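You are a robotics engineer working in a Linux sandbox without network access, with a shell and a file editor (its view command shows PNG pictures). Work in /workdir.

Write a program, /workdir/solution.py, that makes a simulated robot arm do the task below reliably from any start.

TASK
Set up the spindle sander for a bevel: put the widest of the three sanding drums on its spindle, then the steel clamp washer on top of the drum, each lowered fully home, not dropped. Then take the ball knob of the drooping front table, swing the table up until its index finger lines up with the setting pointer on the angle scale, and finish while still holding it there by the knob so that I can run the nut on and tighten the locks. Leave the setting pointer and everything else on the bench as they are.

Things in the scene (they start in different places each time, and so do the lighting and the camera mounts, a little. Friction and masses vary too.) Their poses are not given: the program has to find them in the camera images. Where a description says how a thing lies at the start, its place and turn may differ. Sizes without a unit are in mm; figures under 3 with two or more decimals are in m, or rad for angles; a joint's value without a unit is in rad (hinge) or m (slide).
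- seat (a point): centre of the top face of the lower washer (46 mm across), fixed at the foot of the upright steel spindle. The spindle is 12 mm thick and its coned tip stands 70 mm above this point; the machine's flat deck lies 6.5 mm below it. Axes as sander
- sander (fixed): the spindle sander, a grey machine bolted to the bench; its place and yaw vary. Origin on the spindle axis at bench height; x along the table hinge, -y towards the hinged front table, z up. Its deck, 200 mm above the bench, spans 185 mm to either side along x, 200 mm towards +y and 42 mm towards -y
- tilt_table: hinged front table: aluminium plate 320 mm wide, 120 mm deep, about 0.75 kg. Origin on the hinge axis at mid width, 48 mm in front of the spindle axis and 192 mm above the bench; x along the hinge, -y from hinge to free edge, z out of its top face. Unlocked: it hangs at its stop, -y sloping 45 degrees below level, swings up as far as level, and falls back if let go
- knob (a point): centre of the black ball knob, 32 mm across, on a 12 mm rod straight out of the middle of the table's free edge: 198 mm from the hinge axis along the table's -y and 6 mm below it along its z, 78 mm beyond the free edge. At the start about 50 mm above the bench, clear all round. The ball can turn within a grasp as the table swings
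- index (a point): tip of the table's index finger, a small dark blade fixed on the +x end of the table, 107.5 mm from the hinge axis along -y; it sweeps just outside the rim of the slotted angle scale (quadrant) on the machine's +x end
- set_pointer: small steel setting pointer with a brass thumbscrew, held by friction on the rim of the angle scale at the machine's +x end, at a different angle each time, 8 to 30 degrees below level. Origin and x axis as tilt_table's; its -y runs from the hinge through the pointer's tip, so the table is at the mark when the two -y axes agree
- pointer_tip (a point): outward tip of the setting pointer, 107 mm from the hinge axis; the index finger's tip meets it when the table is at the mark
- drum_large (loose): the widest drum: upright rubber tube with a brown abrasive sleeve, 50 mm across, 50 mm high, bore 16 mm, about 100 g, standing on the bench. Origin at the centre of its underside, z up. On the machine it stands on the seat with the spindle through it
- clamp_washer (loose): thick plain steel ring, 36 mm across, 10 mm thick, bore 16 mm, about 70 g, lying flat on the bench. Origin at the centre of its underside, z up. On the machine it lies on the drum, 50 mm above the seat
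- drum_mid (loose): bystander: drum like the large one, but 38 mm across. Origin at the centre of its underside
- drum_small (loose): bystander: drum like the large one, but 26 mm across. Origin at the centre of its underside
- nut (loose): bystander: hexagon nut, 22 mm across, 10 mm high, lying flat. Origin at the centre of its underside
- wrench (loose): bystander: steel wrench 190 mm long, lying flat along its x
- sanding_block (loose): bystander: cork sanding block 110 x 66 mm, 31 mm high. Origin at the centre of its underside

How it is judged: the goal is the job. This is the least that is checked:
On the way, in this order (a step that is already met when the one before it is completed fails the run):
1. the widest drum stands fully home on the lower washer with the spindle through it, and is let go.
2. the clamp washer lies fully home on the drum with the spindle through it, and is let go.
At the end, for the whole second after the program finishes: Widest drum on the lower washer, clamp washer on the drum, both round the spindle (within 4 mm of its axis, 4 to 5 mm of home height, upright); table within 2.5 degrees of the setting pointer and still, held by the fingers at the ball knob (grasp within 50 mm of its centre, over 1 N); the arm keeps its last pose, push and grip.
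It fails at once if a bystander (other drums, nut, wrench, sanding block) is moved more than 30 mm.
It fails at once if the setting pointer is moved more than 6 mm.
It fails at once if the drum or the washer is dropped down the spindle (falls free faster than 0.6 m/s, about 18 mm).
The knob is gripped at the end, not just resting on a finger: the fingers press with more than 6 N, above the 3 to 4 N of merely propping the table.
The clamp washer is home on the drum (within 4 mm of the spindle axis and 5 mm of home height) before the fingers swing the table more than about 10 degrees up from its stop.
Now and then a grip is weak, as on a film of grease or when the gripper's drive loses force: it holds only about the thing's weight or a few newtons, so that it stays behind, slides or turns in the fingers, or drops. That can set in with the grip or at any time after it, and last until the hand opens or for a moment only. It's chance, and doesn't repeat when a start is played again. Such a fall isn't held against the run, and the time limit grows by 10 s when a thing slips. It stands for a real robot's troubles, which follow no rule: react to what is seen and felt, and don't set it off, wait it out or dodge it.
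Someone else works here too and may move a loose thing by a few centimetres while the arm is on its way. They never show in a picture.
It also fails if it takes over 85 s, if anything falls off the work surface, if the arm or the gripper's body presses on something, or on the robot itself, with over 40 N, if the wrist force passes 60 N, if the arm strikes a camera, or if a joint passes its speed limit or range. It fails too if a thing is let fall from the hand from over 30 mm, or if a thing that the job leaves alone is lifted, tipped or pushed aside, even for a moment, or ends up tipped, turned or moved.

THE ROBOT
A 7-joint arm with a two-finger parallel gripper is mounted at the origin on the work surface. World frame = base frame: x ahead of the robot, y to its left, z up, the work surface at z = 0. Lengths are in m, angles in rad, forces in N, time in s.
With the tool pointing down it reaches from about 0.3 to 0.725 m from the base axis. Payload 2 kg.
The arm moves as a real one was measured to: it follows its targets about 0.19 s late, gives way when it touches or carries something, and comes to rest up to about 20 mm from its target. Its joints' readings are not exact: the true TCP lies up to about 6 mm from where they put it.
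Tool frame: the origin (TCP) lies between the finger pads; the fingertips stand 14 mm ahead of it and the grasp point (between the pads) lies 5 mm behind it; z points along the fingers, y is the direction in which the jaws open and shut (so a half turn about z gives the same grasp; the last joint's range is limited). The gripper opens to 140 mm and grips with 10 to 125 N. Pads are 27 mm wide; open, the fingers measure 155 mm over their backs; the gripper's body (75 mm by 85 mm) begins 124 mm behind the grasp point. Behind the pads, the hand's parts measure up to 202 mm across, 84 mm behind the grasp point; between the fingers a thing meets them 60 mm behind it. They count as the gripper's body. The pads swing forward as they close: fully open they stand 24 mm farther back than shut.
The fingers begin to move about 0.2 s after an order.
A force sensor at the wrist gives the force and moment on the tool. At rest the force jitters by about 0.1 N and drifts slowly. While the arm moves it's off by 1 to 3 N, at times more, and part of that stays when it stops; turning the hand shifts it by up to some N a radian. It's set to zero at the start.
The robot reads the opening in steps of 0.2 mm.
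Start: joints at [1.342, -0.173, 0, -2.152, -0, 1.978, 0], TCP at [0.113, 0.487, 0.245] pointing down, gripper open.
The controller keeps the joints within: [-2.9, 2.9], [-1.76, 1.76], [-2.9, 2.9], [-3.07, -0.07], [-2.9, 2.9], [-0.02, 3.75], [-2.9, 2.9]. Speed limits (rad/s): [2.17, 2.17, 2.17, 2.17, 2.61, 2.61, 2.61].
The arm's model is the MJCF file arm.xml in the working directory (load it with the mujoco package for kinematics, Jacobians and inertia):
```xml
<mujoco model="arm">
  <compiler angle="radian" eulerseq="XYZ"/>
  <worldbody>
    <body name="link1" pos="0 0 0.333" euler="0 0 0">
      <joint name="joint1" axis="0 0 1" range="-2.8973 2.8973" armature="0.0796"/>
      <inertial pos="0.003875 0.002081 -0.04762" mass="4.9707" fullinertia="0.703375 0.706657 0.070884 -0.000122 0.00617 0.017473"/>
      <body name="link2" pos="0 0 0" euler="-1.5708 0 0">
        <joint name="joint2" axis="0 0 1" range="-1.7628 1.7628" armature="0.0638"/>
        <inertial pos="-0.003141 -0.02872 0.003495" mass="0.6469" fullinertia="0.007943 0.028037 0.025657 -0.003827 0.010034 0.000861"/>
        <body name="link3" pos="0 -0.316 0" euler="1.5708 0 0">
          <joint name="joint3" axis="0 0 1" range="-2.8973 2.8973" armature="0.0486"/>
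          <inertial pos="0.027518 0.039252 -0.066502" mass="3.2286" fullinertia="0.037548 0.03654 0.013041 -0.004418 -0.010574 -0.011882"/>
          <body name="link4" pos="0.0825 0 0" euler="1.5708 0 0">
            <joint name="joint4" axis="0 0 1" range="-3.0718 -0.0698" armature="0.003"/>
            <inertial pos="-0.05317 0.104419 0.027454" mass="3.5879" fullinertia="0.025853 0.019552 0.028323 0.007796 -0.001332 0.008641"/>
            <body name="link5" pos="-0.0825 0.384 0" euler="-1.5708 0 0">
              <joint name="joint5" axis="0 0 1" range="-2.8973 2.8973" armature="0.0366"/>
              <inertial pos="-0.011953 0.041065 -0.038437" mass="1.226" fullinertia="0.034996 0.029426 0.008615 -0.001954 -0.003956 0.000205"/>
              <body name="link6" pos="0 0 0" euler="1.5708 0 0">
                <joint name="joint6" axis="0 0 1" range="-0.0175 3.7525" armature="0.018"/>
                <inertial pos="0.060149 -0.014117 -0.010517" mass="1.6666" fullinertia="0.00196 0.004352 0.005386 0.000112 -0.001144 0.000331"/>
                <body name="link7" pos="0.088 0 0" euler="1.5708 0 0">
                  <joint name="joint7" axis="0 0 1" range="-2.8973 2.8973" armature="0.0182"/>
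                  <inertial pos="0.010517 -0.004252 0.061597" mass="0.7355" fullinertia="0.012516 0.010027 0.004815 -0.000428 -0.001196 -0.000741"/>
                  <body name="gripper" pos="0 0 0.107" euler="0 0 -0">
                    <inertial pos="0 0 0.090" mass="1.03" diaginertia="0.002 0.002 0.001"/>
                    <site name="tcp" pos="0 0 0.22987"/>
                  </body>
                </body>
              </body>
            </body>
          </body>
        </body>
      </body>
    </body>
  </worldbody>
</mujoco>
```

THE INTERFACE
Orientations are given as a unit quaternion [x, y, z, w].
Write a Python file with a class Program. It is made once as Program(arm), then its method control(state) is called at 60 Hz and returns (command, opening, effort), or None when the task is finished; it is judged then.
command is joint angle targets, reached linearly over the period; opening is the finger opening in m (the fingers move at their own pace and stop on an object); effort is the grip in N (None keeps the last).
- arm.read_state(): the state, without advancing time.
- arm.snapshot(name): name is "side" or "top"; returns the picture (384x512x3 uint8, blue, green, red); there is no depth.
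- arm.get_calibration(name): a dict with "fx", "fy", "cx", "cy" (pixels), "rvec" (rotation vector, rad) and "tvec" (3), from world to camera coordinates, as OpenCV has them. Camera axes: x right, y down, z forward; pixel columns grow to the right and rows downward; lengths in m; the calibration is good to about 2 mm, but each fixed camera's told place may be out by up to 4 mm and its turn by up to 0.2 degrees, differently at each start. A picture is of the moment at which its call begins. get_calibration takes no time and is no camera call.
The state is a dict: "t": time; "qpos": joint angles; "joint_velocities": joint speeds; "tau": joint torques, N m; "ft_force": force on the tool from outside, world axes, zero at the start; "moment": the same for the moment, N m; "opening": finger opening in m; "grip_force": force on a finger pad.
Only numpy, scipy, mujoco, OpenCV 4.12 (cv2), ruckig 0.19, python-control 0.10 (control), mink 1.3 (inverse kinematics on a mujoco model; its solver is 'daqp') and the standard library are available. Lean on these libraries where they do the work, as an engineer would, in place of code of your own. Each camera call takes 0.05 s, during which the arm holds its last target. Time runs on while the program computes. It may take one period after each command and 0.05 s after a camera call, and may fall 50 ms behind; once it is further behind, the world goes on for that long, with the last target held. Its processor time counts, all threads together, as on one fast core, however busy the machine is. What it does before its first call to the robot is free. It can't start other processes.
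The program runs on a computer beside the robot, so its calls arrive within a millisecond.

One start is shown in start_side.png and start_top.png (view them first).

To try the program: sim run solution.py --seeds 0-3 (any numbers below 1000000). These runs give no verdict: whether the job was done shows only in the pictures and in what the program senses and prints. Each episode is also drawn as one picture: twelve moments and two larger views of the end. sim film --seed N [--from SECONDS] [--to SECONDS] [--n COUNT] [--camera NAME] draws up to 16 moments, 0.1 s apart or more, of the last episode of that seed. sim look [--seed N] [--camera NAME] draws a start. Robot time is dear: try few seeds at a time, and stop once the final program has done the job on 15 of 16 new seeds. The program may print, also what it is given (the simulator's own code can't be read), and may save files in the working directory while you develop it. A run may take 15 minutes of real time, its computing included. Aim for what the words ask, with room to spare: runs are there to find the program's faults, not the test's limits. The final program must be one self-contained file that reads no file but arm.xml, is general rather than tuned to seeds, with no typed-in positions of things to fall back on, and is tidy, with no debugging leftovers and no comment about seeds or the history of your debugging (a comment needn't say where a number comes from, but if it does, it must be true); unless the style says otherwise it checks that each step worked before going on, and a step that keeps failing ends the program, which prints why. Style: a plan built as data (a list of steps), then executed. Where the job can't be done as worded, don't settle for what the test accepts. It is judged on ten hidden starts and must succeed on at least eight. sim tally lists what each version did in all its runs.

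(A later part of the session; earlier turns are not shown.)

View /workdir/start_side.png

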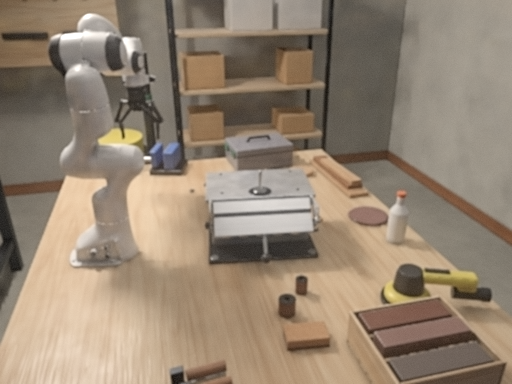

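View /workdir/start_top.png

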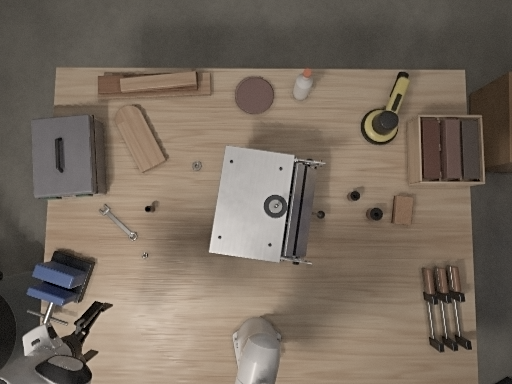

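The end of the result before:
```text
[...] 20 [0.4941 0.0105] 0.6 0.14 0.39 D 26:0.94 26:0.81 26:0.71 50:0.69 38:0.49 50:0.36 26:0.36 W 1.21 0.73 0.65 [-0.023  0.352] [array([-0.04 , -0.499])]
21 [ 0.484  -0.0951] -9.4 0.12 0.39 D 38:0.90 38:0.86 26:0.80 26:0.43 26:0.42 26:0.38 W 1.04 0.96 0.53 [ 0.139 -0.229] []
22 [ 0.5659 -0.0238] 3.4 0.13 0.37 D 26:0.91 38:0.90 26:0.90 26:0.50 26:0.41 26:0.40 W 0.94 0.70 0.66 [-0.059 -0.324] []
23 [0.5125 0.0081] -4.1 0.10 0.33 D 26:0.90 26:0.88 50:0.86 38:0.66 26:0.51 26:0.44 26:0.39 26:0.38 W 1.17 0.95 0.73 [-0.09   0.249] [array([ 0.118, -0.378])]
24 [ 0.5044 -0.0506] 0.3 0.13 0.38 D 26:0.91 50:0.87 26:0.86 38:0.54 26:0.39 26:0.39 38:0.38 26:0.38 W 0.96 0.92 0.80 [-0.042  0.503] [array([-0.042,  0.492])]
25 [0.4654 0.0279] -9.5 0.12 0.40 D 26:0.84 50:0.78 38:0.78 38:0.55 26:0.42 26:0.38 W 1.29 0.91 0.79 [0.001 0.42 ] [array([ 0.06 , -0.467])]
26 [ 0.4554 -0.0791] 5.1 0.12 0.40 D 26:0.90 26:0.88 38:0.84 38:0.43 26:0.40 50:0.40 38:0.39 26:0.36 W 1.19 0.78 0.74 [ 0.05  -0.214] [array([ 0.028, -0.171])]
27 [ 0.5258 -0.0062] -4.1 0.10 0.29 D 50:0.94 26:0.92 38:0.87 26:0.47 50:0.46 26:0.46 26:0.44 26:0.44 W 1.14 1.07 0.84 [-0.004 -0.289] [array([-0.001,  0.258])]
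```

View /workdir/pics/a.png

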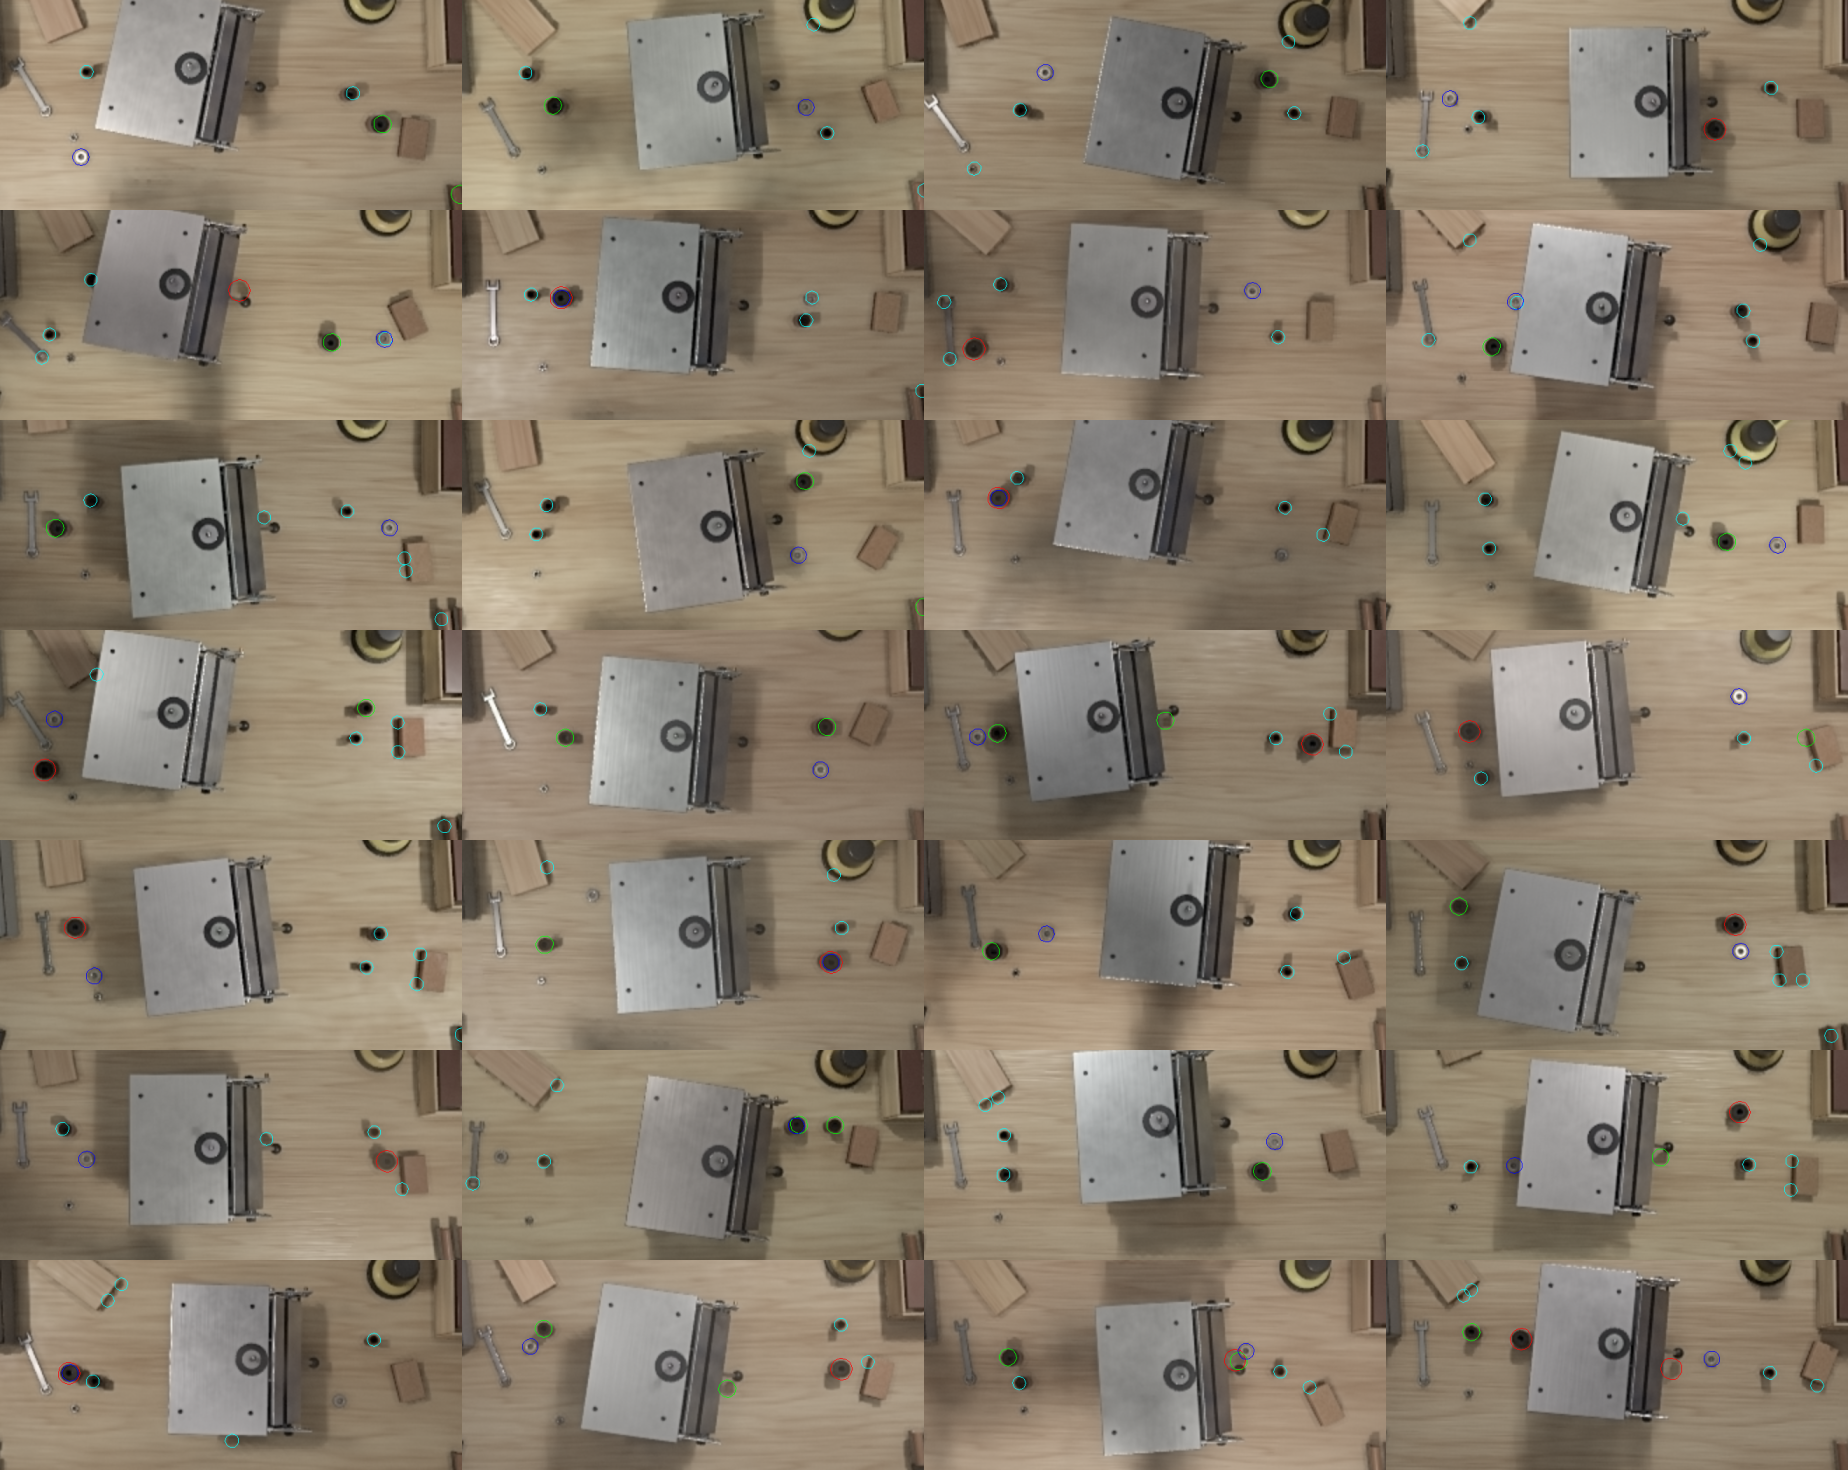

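```bash
cd /workdir; python - <<'E'
s=open('src/b_vision.py').read()
a=s.index('    def candidates(');s=s[:a]+'''    def candidates(self, feature, height, inner, outer, count):
        """Places within reach where a disc of the feature stands out from its surroundings."""
        raised = self.points + height * UP
        plan, clear = (self.camera.sample(a, raised) for a in (feature, self.clear))
        means = []
        for kernel in (ring_kernel(*inner, self.CELL), ring_kernel(*outer, self.CELL)):
            share = cv2.filter2D(clear, -1, kernel)
            mean = cv2.filter2D(plan * clear, -1, kernel) / np.maximum(share, 0.2)
            means.append(np.where(share > 0.2, mean, np.nan))
        reach = np.linalg.norm(self.points[..., :2], axis=2)
        score = np.nan_to_num(means[0] - means[1]) * ((reach > 0.28) & (reach < 0.8))
        return self.points[tuple(peaks(score.astype(np.float32), count, 9).T)]

    def best_fit(self, start, rate):
        """Rating and centre of the place near `start` that the rating function likes best."""
        for reach, step in ((0.012, 0.002), (0.0015, 0.0005)):
            centres = start + grid(spread(reach, step), spread(reach, step), [0])
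            score = rate(centres[:, None])
            start = centres[score.argmax()]
        free = self.sander.clearance(start + 0.02 * UP) > 0.018
        return score.max() * free, start

    def round_mean(self, votes, *rims):
        """Mean vote round a rim, over the part that shows; a rim mostly hidden counts for less."""
        seen = np.all([self.camera.sample(self.clear, rim) > 0.9 for rim in rims], axis=0)
        return (votes * seen).sum(1) / np.maximum(seen.sum(1) + 0.15 * (~seen).sum(1), 0.5 * seen.shape[1])

    def rate_drum(self, centres, radius):
        """A drum is an evenly dark top with a sharp rim; its wall shows towards the camera."""
        out, top = compass(24), centres + DRUM.height * UP
        wall_shows = out @ (self.camera.position - centres[0, 0]) > 0
        rim = np.where(wall_shows[:, None], centres, top) + radius * out
        inner, outer, face = rim - 0.002 * out, rim + 0.002 * out, top + (radius - 0.0035) * out
        inside, outside, rubber = (self.camera.sample(self.light, p) for p in (inner, outer, face))
        uneven = abs(rubber - np.median(rubber, axis=1, keepdims=True))
        votes = (np.minimum(outside - inside, 1.0) + 0.5 * np.minimum(outside - rubber, 0.8)
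                 - np.minimum(uneven, 0.6))
        return self.round_mean(votes, inner, outer)

    def find_drums(self):
        """(rating, radius, foot) of each thing that looks like a standing drum, best first."""
        found = []
        for start in self.candidates(-self.light, DRUM.height, (0, 0.017), (0.03, 0.04), 8):
            fits = [(*self.best_fit(start, lambda c: self.rate_drum(c, r)), r) for r in DRUM_RADII]
            rating, foot, radius = max(fits, key=lambda fit: fit[0])
            if DEBUG: print('   ',[round(float(f[0]),2) for f in fits])
            if rating > 0.3:
                found.append((rating, radius, foot))
        return sorted(found, key=lambda drum: -drum[0])

    def rate_washer(self, centres):
        """The washer is an even ring of steel, not dark, with sharp edges and wood all round."""
        out, top = compass(24), centres + WASHER.height * UP
        rings = [top + r * out for r in (0.004, 0.012, 0.0155, 0.0215, 0.025)]
        bore, face, lip, beyond, around = (self.camera.sample(self.light, p) for p in rings)
        grey = [self.camera.sample(self.grey, rings[i]) for i in (1, 2, 4)]
        steel = np.clip((np.minimum(grey[0], grey[1]) - grey[2]) / 0.4, -1, 1)
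        edges = 0.3 * (np.tanh(abs(lip - beyond) / 0.2) + np.tanh(abs(face - bore) / 0.2))
        dark = np.clip((np.median(around, axis=1, keepdims=True) - face - 0.35) / 0.2, 0, 1.5)
        uneven = 0.5 * np.tanh(abs(face - np.median(face, axis=1, keepdims=True)) / 0.3)
        return self.round_mean(edges + (edges if self.level else steel) - dark - uneven, rings[1], rings[4])

    def find(self, part):
        """(rating, foot) of each thing that looks like the part, best first."""
        if part is DRUM:
            return [(rating, foot) for rating, radius, foot in self.drums if radius == DRUM.radius]
        starts = self.candidates(self.grey, WASHER.height, (0.008, 0.018), (0.022, 0.032), 14)
        fits = [self.best_fit(start, self.rate_washer) for start in starts]
        fits = [fit for fit in fits if not any(
            rating > 0.5 and np.linalg.norm(fit[1] - foot) < radius + 0.01 for rating, radius, foot in self.drums)]
        return sorted(fits, key=lambda fit: -fit[0])


'''
open('src/b_vision.py','w').write(s)
E
sed -i 's/^A=\[\];/DEBUG=0;A=[];/' e1.py; OMP_NUM_THREADS=1 python e1.py
```

View /workdir/pics/a.png

```text
0 [0.5799 0.0638] -10.9 0.15 0.36 D 50:0.76 38:0.73 26:0.71 W 1.53 0.82 0.55 [-0.282  0.272] [array([-0.041, -0.522])]
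1 [ 0.53   -0.0708] 4.3 0.13 0.40 D 26:0.83 38:0.79 38:0.77 38:0.34 W 1.06 0.82 0.66 [-0.069 -0.274] []
2 [ 0.4978 -0.0852] -9.8 0.14 0.35 D 26:0.82 26:0.81 50:0.75 26:0.31 W 1.24 0.92 0.77 [0.027 0.373] [array([ 0.12 , -0.251])]
3 [ 0.483  -0.0901] 2.4 0.14 0.32 D 26:0.82 38:0.77 50:0.64 26:0.35 26:0.33 W 1.17 0.77 0.70 [0.022 0.563] [array([-0.079, -0.192])]
4 [0.5665 0.1233] -9.9 0.14 0.36 D 26:0.98 26:0.80 50:0.73 38:0.41 W 0.91 0.83 0.55 [-0.027 -0.592] [array([-0.065, -0.434])]
5 [0.524  0.0085] -5.1 0.12 0.35 D 50:0.78 26:0.78 26:0.78 W 0.78 0.76 0.67 [-0.149  0.512] [array([-0.017,  0.32 ])]
6 [ 0.5263 -0.0163] -2.5 0.15 0.33 D 50:0.69 38:0.67 26:0.67 38:0.32 W 1.06 0.70 0.66 [ 0.058 -0.3  ] [array([-0.148,  0.469])]
7 [0.502  0.0247] -6.2 0.14 0.34 D 26:0.82 38:0.81 38:0.80 38:0.41 W 0.80 0.62 0.55 [-0.005  0.254] []
8 [0.466  0.0174] 6.6 0.13 0.30 D 26:0.79 50:0.77 26:0.75 26:0.46 W 1.29 0.88 0.83 [-0.032 -0.522] [array([0.052, 0.409])]
9 [ 0.4889 -0.082 ] 5.9 0.12 0.33 D 26:0.86 38:0.73 50:0.71 26:0.31 W 1.01 0.77 0.60 [-0.107 -0.238] [array([ 0.096, -0.271])]
10 [ 0.569  -0.0099] -7.9 0.09 0.27 D 26:0.82 50:0.59 38:0.56 26:0.34 W 0.84 0.81 0.62 [-0.124 -0.428] [array([-0.092,  0.399])]
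11 [ 0.5076 -0.0346] -10.6 0.10 0.32 D 26:0.82 26:0.77 50:0.74 26:0.35 W 1.05 0.77 0.69 [ 0.008 -0.446] [array([-0.01 , -0.286])]
12 [0.5423 0.1103] -7.3 0.14 0.33 D 50:0.89 26:0.86 38:0.79 38:0.43 26:0.43 26:0.34 26:0.31 W 1.21 0.83 0.61 [-0.051  0.353] [array([-0.191,  0.343])]
13 [0.4843 0.0207] -5.4 0.13 0.32 D 26:0.66 50:0.63 38:0.58 W 1.28 0.89 0.45 [-0.06  -0.419] [array([ 0.061, -0.409])]
14 [0.5113 0.0962] 8.3 0.13 0.32 D 26:0.76 50:0.75 38:0.73 38:0.46 W 1.28 0.93 0.71 [-0.004  0.378] [array([-0.14 , -0.556])]
15 [0.5256 0.0934] 6.4 0.11 0.31 D 26:0.64 38:0.51 50:0.45 38:0.38 W 1.55 0.89 0.86 [ 0.023 -0.463] [array([-0.006,  0.312])]
16 [0.5294 0.0112] 5.2 0.14 0.34 D 26:0.78 38:0.73 50:0.68 38:0.44 W 1.11 0.81 0.64 [-0.071  0.378] [array([0.07 , 0.408])]
17 [ 0.5105 -0.0085] 5.1 0.12 0.31 D 26:0.67 38:0.63 50:0.61 W 0.87 0.81 0.75 [0.131 0.282] [array([-0.105, -0.373])]
18 [ 0.5551 -0.0888] -4.3 0.14 0.34 D 50:0.80 38:0.80 26:0.79 38:0.33 W 1.05 0.76 0.62 [-0.088  0.384] [array([-0.152,  0.517])]
19 [0.4724 0.0798] -9.9 0.13 0.31 D 50:0.73 26:0.66 38:0.55 26:0.36 26:0.33 W 1.56 0.72 0.61 [ 0.093 -0.464] [array([ 0.161, -0.425])]
20 [0.4941 0.0105] 0.6 0.14 0.32 D 26:0.77 26:0.60 50:0.40 38:0.40 W 1.21 0.74 0.65 [-0.023  0.353] [array([-0.04, -0.5 ])]
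21 [ 0.484  -0.0951] -9.4 0.14 0.33 D 38:0.83 50:0.78 26:0.63 38:0.34 W 0.96 0.55 0.46 [-0.069  0.592] [array([ 0.135, -0.218])]
22 [ 0.5659 -0.0238] 3.4 0.11 0.33 D 26:0.86 38:0.81 38:0.79 W 0.93 0.69 0.68 [-0.059 -0.324] []
23 [0.5125 0.0081] -4.1 0.13 0.33 D 38:0.79 50:0.76 26:0.76 26:0.36 W 1.16 0.73 0.71 [-0.09   0.249] [array([ 0.118, -0.378])]
24 [ 0.5044 -0.0506] 0.3 0.10 0.27 D 26:0.84 50:0.72 38:0.65 W 0.92 0.81 0.75 [-0.106 -0.269] [array([-0.042,  0.492])]
25 [0.4654 0.0279] -9.5 0.12 0.29 D 26:0.64 38:0.59 50:0.56 W 1.29 0.79 0.67 [0.001 0.42 ] [array([ 0.06 , -0.466])]
26 [ 0.4554 -0.0791] 5.1 0.12 0.31 D 26:0.76 26:0.76 50:0.70 W 1.19 0.73 0.70 [ 0.05  -0.214] [array([0.078, 0.458])]
27 [ 0.5258 -0.0062] -4.1 0.13 0.32 D 26:0.81 38:0.79 50:0.75 26:0.31 W 1.15 0.83 0.70 [-0.005 -0.288] [array([-0.002,  0.259])]
```

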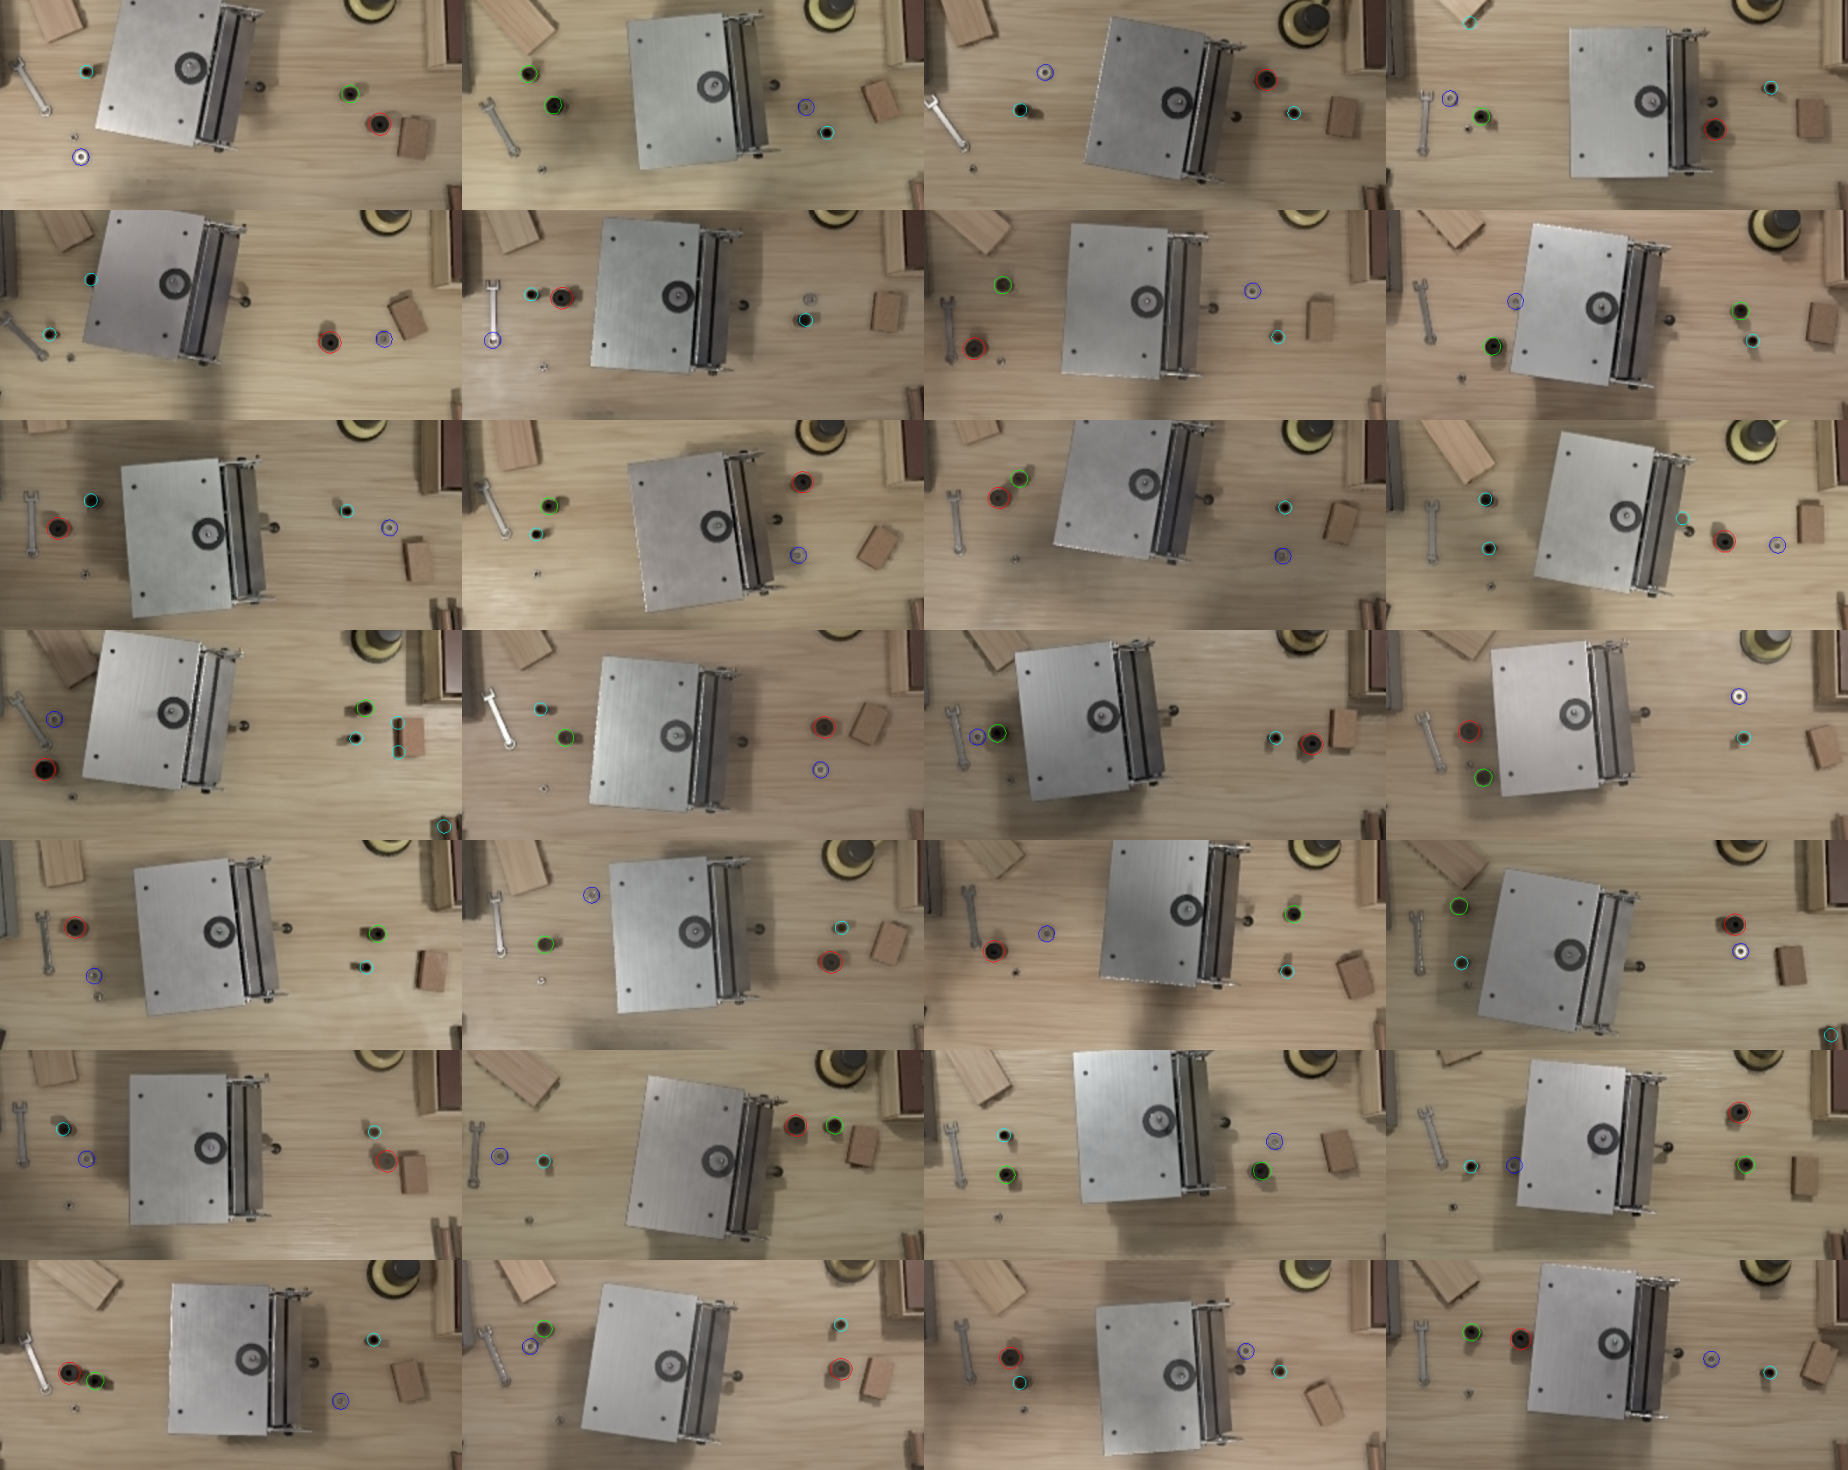

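```bash
cd /workdir; cat > e2.py <<'E'
import pickle,time,sys,glob
exec(open('src/a_head.py').read()+open('src/b_vision.py').read());DEBUG=0
S=pickle.load(open('data/S.pk','rb'));A=[]
for k in range(28):
    d=pickle.load(open(f'data/g{k}.pkl','rb'));im=np.mean(d['top'][:3],0).astype('f4');cam=Camera(d['top_cal']);s=Sander(*S[k]);v=TopView(cam,im,s,[])
    o=[]
    for a,r,f in v.drums[:3]:
        rs=np.arange(.008,.029,.001);fits=[v.best_fit(f,lambda c:v.rate_drum(c,r)) for r in rs];i=np.argmax([x[0] for x in fits]);o.append((int(round(rs[i]*1000)),round(float(fits[i][0]),2)))
        if rs[i]>.02: A.append(cam.sample(im,fits[i][1]+grid(-spread(.045,.0005),-spread(.045,.0005),[.05]).reshape(181,181,3),cv2.INTER_CUBIC))
    print(k,sorted(o))
A=(A+[A[0]*0]*32)[:32]
cv2.imwrite('pics/a.png',(1.4*np.vstack([np.hstack(A[i:i+8]) for i in range(0,32,8)])).clip(0,255).astype('u1'))
E
python e2.py
```

View /workdir/pics/a.png

```text
0 [(8, 0.84), (18, 0.79), (24, 0.82)]
1 [(11, 0.93), (17, 0.86), (20, 0.82)]
2 [(11, 0.94), (15, 0.92), (24, 0.81)]
3 [(12, 0.85), (17, 0.85), (26, 0.65)]
4 [(12, 0.91), (15, 1.05), (23, 0.8)]
5 [(8, 0.9), (18, 0.85), (24, 0.86)]
6 [(12, 0.7), (18, 0.72), (24, 0.72)]
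7 [(12, 0.87), (17, 0.9), (23, 0.86)]
8 [(12, 0.87), (13, 0.75), (24, 0.81)]
9 [(8, 0.88), (11, 0.95), (24, 0.75)]
10 [(11, 0.91), (18, 0.6), (24, 0.62)]
11 [(8, 0.85), (17, 0.85), (24, 0.78)]
12 [(11, 1.01), (17, 0.9), (24, 0.95)]
13 [(10, 0.78), (18, 0.6), (24, 0.63)]
14 [(10, 0.89), (18, 0.74), (24, 0.78)]
15 [(12, 0.68), (18, 0.52), (25, 0.45)]
16 [(11, 0.96), (17, 0.81), (24, 0.73)]
17 [(12, 0.74), (18, 0.65), (24, 0.64)]
18 [(12, 0.88), (17, 0.9), (24, 0.86)]
19 [(12, 0.7), (18, 0.57), (24, 0.78)]
20 [(12, 0.63), (18, 0.82), (25, 0.4)]
21 [(8, 0.67), (17, 0.9), (24, 0.85)]
22 [(12, 0.94), (18, 0.88), (20, 0.83)]
23 [(12, 0.82), (18, 0.87), (24, 0.8)]
24 [(8, 0.87), (11, 0.96), (24, 0.74)]
25 [(11, 0.72), (18, 0.62), (24, 0.6)]
26 [(12, 0.83), (14, 0.78), (24, 0.73)]
27 [(11, 0.93), (18, 0.82), (24, 0.76)]
```

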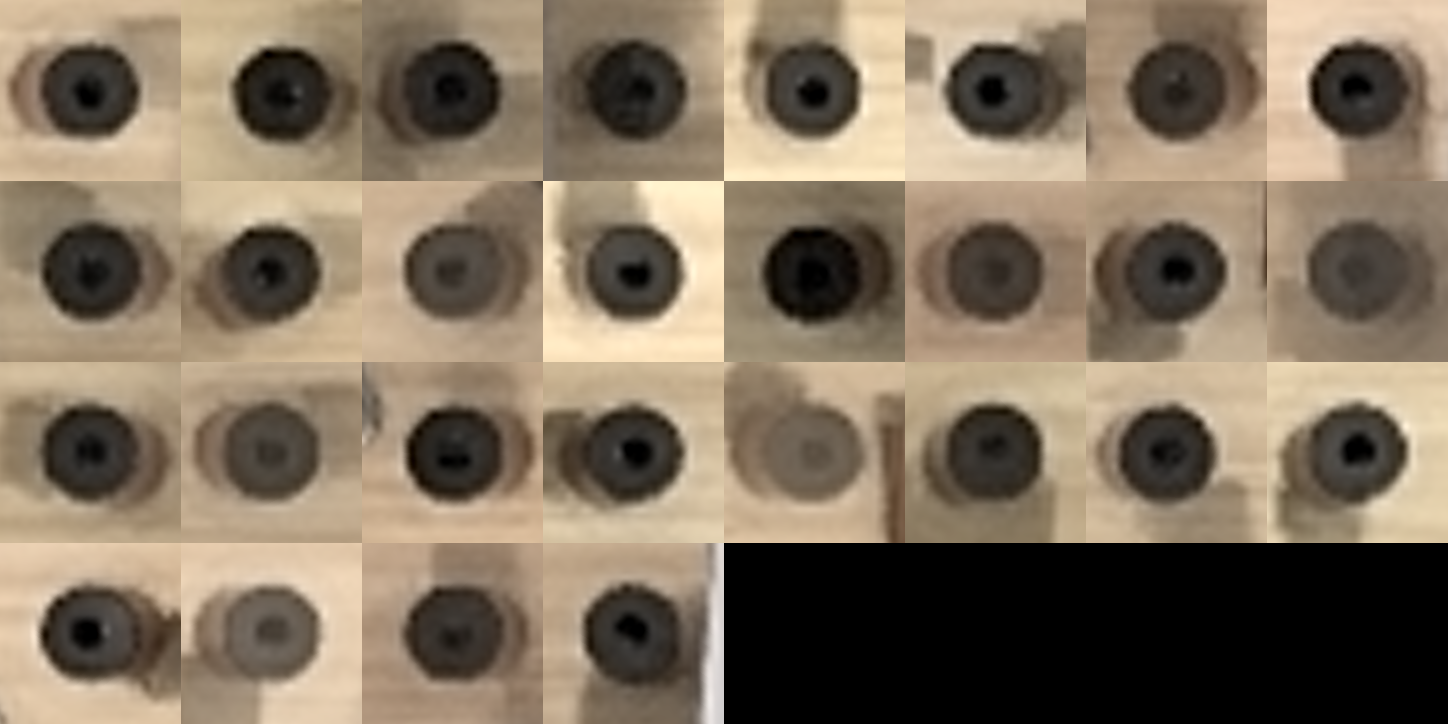

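```bash
cd /workdir; python - <<'E'
s=open('src/b_vision.py').read()
a=s.index('    def round_mean(');b=s.index('    def find_drums');s=s[:a]+'''    def round_vote(self, votes, *rims):
        """Vote of a rim's visible part, its weakest stretch counting most; less if much is hidden."""
        seen = np.all([self.camera.sample(self.clear, rim) > 0.9 for rim in rims], axis=0)
        weight = seen * np.exp(-2 * np.clip(votes, -0.3, 1.5))
        vote = (votes * weight).sum(1) / (weight.sum(1) + 1e-9)
        return vote * np.interp(seen.mean(1), [0.2, 0.5, 1], [0, 0.8, 1])

    def rate_drum(self, centres, radius):
        """A drum's top is an evenly dark disc with a sharp rim."""
        out, top = compass(24), centres + DRUM.height * UP
        rims = [top + (radius + r) * out for r in (-0.0035, 0.002)]
        inside, outside = (self.camera.sample(self.light, rim) for rim in rims)
        uneven = abs(inside - np.median(inside, axis=1, keepdims=True))
        return self.round_vote(np.tanh((outside - inside) / 0.4) - 0.5 * np.minimum(uneven, 0.6), *rims)

'''+s[b:]
s=s.replace("            if DEBUG: print('   ',[round(float(f[0]),2) for f in fits])\n","").replace('round_mean','round_vote')
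s=s.replace("np.clip((np.minimum(grey[0], grey[1]) - grey[2]) / 0.4, -1, 1)","np.clip((np.minimum(grey[0], grey[1]) - np.maximum(grey[2], 0)) / 0.4, -1, 1)")
open('src/b_vision.py','w').write(s)
s=open('e1.py').read()
s=s.replace("A.append(cv2.resize(o[260:560,200:860],None,fx=.7,fy=.7,interpolation=cv2.INTER_AREA))","A.append(np.vstack([cam.sample(im,f+grid(-spread(.045,.00075),-spread(.045,.00075),[.01]).reshape(121,121,3),cv2.INTER_CUBIC) for a,f in w[:2]]).clip(0,255).astype('u1'))").replace("A[i:i+4]) for i in range(0,len(A),4)","A[i:i+14]) for i in range(0,len(A),14)")
open('e1.py','w').write(s)
E
OMP_NUM_THREADS=1 python e1.py | cut -d' ' -f1,5-
```

View /workdir/pics/a.png

```text
0 0.15 0.34 D 50:0.91 38:0.91 26:0.88 26:0.31 W 1.53 0.54 0.31 [-0.282  0.272] [array([-0.041, -0.522])]
1  -0.0708] 4.3 0.14 0.32 D 50:0.92 26:0.91 38:0.89 26:0.40 W 0.98 0.59 0.48 [-0.069 -0.272] [array([0.002, 0.433])]
2 -9.8 0.15 0.32 D 26:0.95 38:0.90 50:0.83 W 1.19 0.41 0.40 [0.027 0.373] [array([ 0.122, -0.252])]
3 -0.0901] 2.4 0.14 0.32 D 26:0.92 38:0.86 50:0.85 26:0.60 W 1.04 0.58 0.42 [0.024 0.563] [array([-0.079, -0.192])]
4 0.14 0.35 D 26:0.89 50:0.88 38:0.71 38:0.42 W 0.86 0.74 0.44 [-0.027 -0.592] [array([-0.065, -0.434])]
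5 -5.1 0.13 0.32 D 38:0.93 26:0.87 50:0.73 26:0.34 W 0.72 0.52 0.36 [ 0.033 -0.384] [array([-0.017,  0.321])]
6 -2.5 0.12 0.30 D 50:0.86 38:0.84 26:0.82 26:0.35 W 1.00 0.54 0.46 [ 0.056 -0.3  ] [array([-0.148,  0.469])]
7 -6.2 0.12 0.34 D 38:0.93 26:0.91 50:0.89 38:0.34 26:0.33 26:0.31 W 0.74 0.48 0.40 [-0.005  0.254] [array([-0.138,  0.286])]
8 6.6 0.14 0.33 D 50:0.91 26:0.90 38:0.87 26:0.38 26:0.33 W 1.24 0.66 0.60 [-0.032 -0.522] [array([0.053, 0.41 ])]
9 ] 5.9 0.15 0.31 D 26:0.93 50:0.82 38:0.80 W 0.97 0.50 0.25 [-0.107 -0.238] [array([ 0.097, -0.272])]
10 -0.0099] -7.9 0.15 0.35 D 26:0.95 38:0.74 50:0.63 W 0.70 0.68 0.47 [-0.124 -0.428] [array([-0.091,  0.399])]
11 -10.6 0.15 0.32 D 38:0.91 26:0.89 50:0.88 26:0.47 W 0.95 0.60 0.49 [ 0.006 -0.446] [array([-0.01 , -0.287])]
12 0.11 0.34 D 50:0.93 26:0.92 38:0.87 26:0.52 26:0.38 W 1.09 0.69 0.28 [-0.05   0.353] [array([-0.191,  0.343])]
13 0.14 0.37 D 50:0.85 26:0.76 38:0.67 26:0.32 W 1.24 0.33 0.18 [-0.06  -0.419] [array([ 0.061, -0.409])]
14 0.18 0.31 D 26:0.85 38:0.82 50:0.81 W 1.24 0.64 0.54 [-0.004  0.378] [array([-0.14 , -0.555])]
15 0.12 0.30 D 38:0.74 26:0.71 50:0.58 26:0.34 26:0.32 W 1.55 0.55 0.44 [ 0.023 -0.463] [array([-0.006,  0.311])]
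16 0.14 0.35 D 50:0.87 26:0.82 38:0.78 26:0.61 26:0.44 26:0.35 W 0.98 0.63 0.26 [-0.07   0.377] [array([0.071, 0.408])]
17 5.1 0.14 0.37 D 26:0.89 50:0.82 38:0.67 W 0.81 0.48 0.47 [0.131 0.283] [array([-0.105, -0.373])]
18 -4.3 0.15 0.36 D 38:0.92 50:0.91 26:0.91 W 1.02 0.62 0.49 [-0.087  0.384] [array([-0.152,  0.518])]
19 0.15 0.37 D 26:0.84 50:0.76 38:0.56 26:0.45 26:0.44 26:0.38 W 1.55 0.51 0.45 [ 0.093 -0.464] [array([ 0.162, -0.424])]
20 0.18 0.39 D 38:0.92 26:0.76 50:0.44 W 1.13 0.61 0.53 [-0.023  0.352] [array([-0.039, -0.498])]
21 -0.0951] -9.4 0.16 0.29 D 38:0.91 50:0.88 26:0.76 26:0.40 26:0.30 W 0.89 0.31 0.31 [-0.068  0.59 ] [array([ 0.136, -0.219])]
22 3.4 0.13 0.30 D 50:0.93 26:0.91 38:0.87 26:0.44 26:0.35 W 0.91 0.52 0.50 [-0.06  -0.324] [array([-0.139, -0.267])]
23 0.15 0.34 D 38:0.89 26:0.88 50:0.81 38:0.36 W 1.04 0.58 0.49 [-0.09   0.249] [array([ 0.118, -0.377])]
24 0.3 0.15 0.35 D 26:0.94 38:0.78 50:0.68 26:0.31 W 0.87 0.59 0.33 [-0.106 -0.268] [array([-0.043,  0.49 ])]
25 0.15 0.37 D 26:0.75 38:0.72 50:0.63 W 1.18 0.56 0.53 [0.001 0.42 ] [array([ 0.06 , -0.467])]
26 5.1 0.14 0.28 D 38:0.88 50:0.87 26:0.84 26:0.33 W 1.12 0.62 0.54 [ 0.05  -0.213] [array([0.079, 0.457])]
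27 -4.1 0.11 0.28 D 26:0.86 38:0.80 50:0.79 38:0.30 W 1.11 0.64 0.52 [-0.005 -0.288] [array([-0.002,  0.259])]
```

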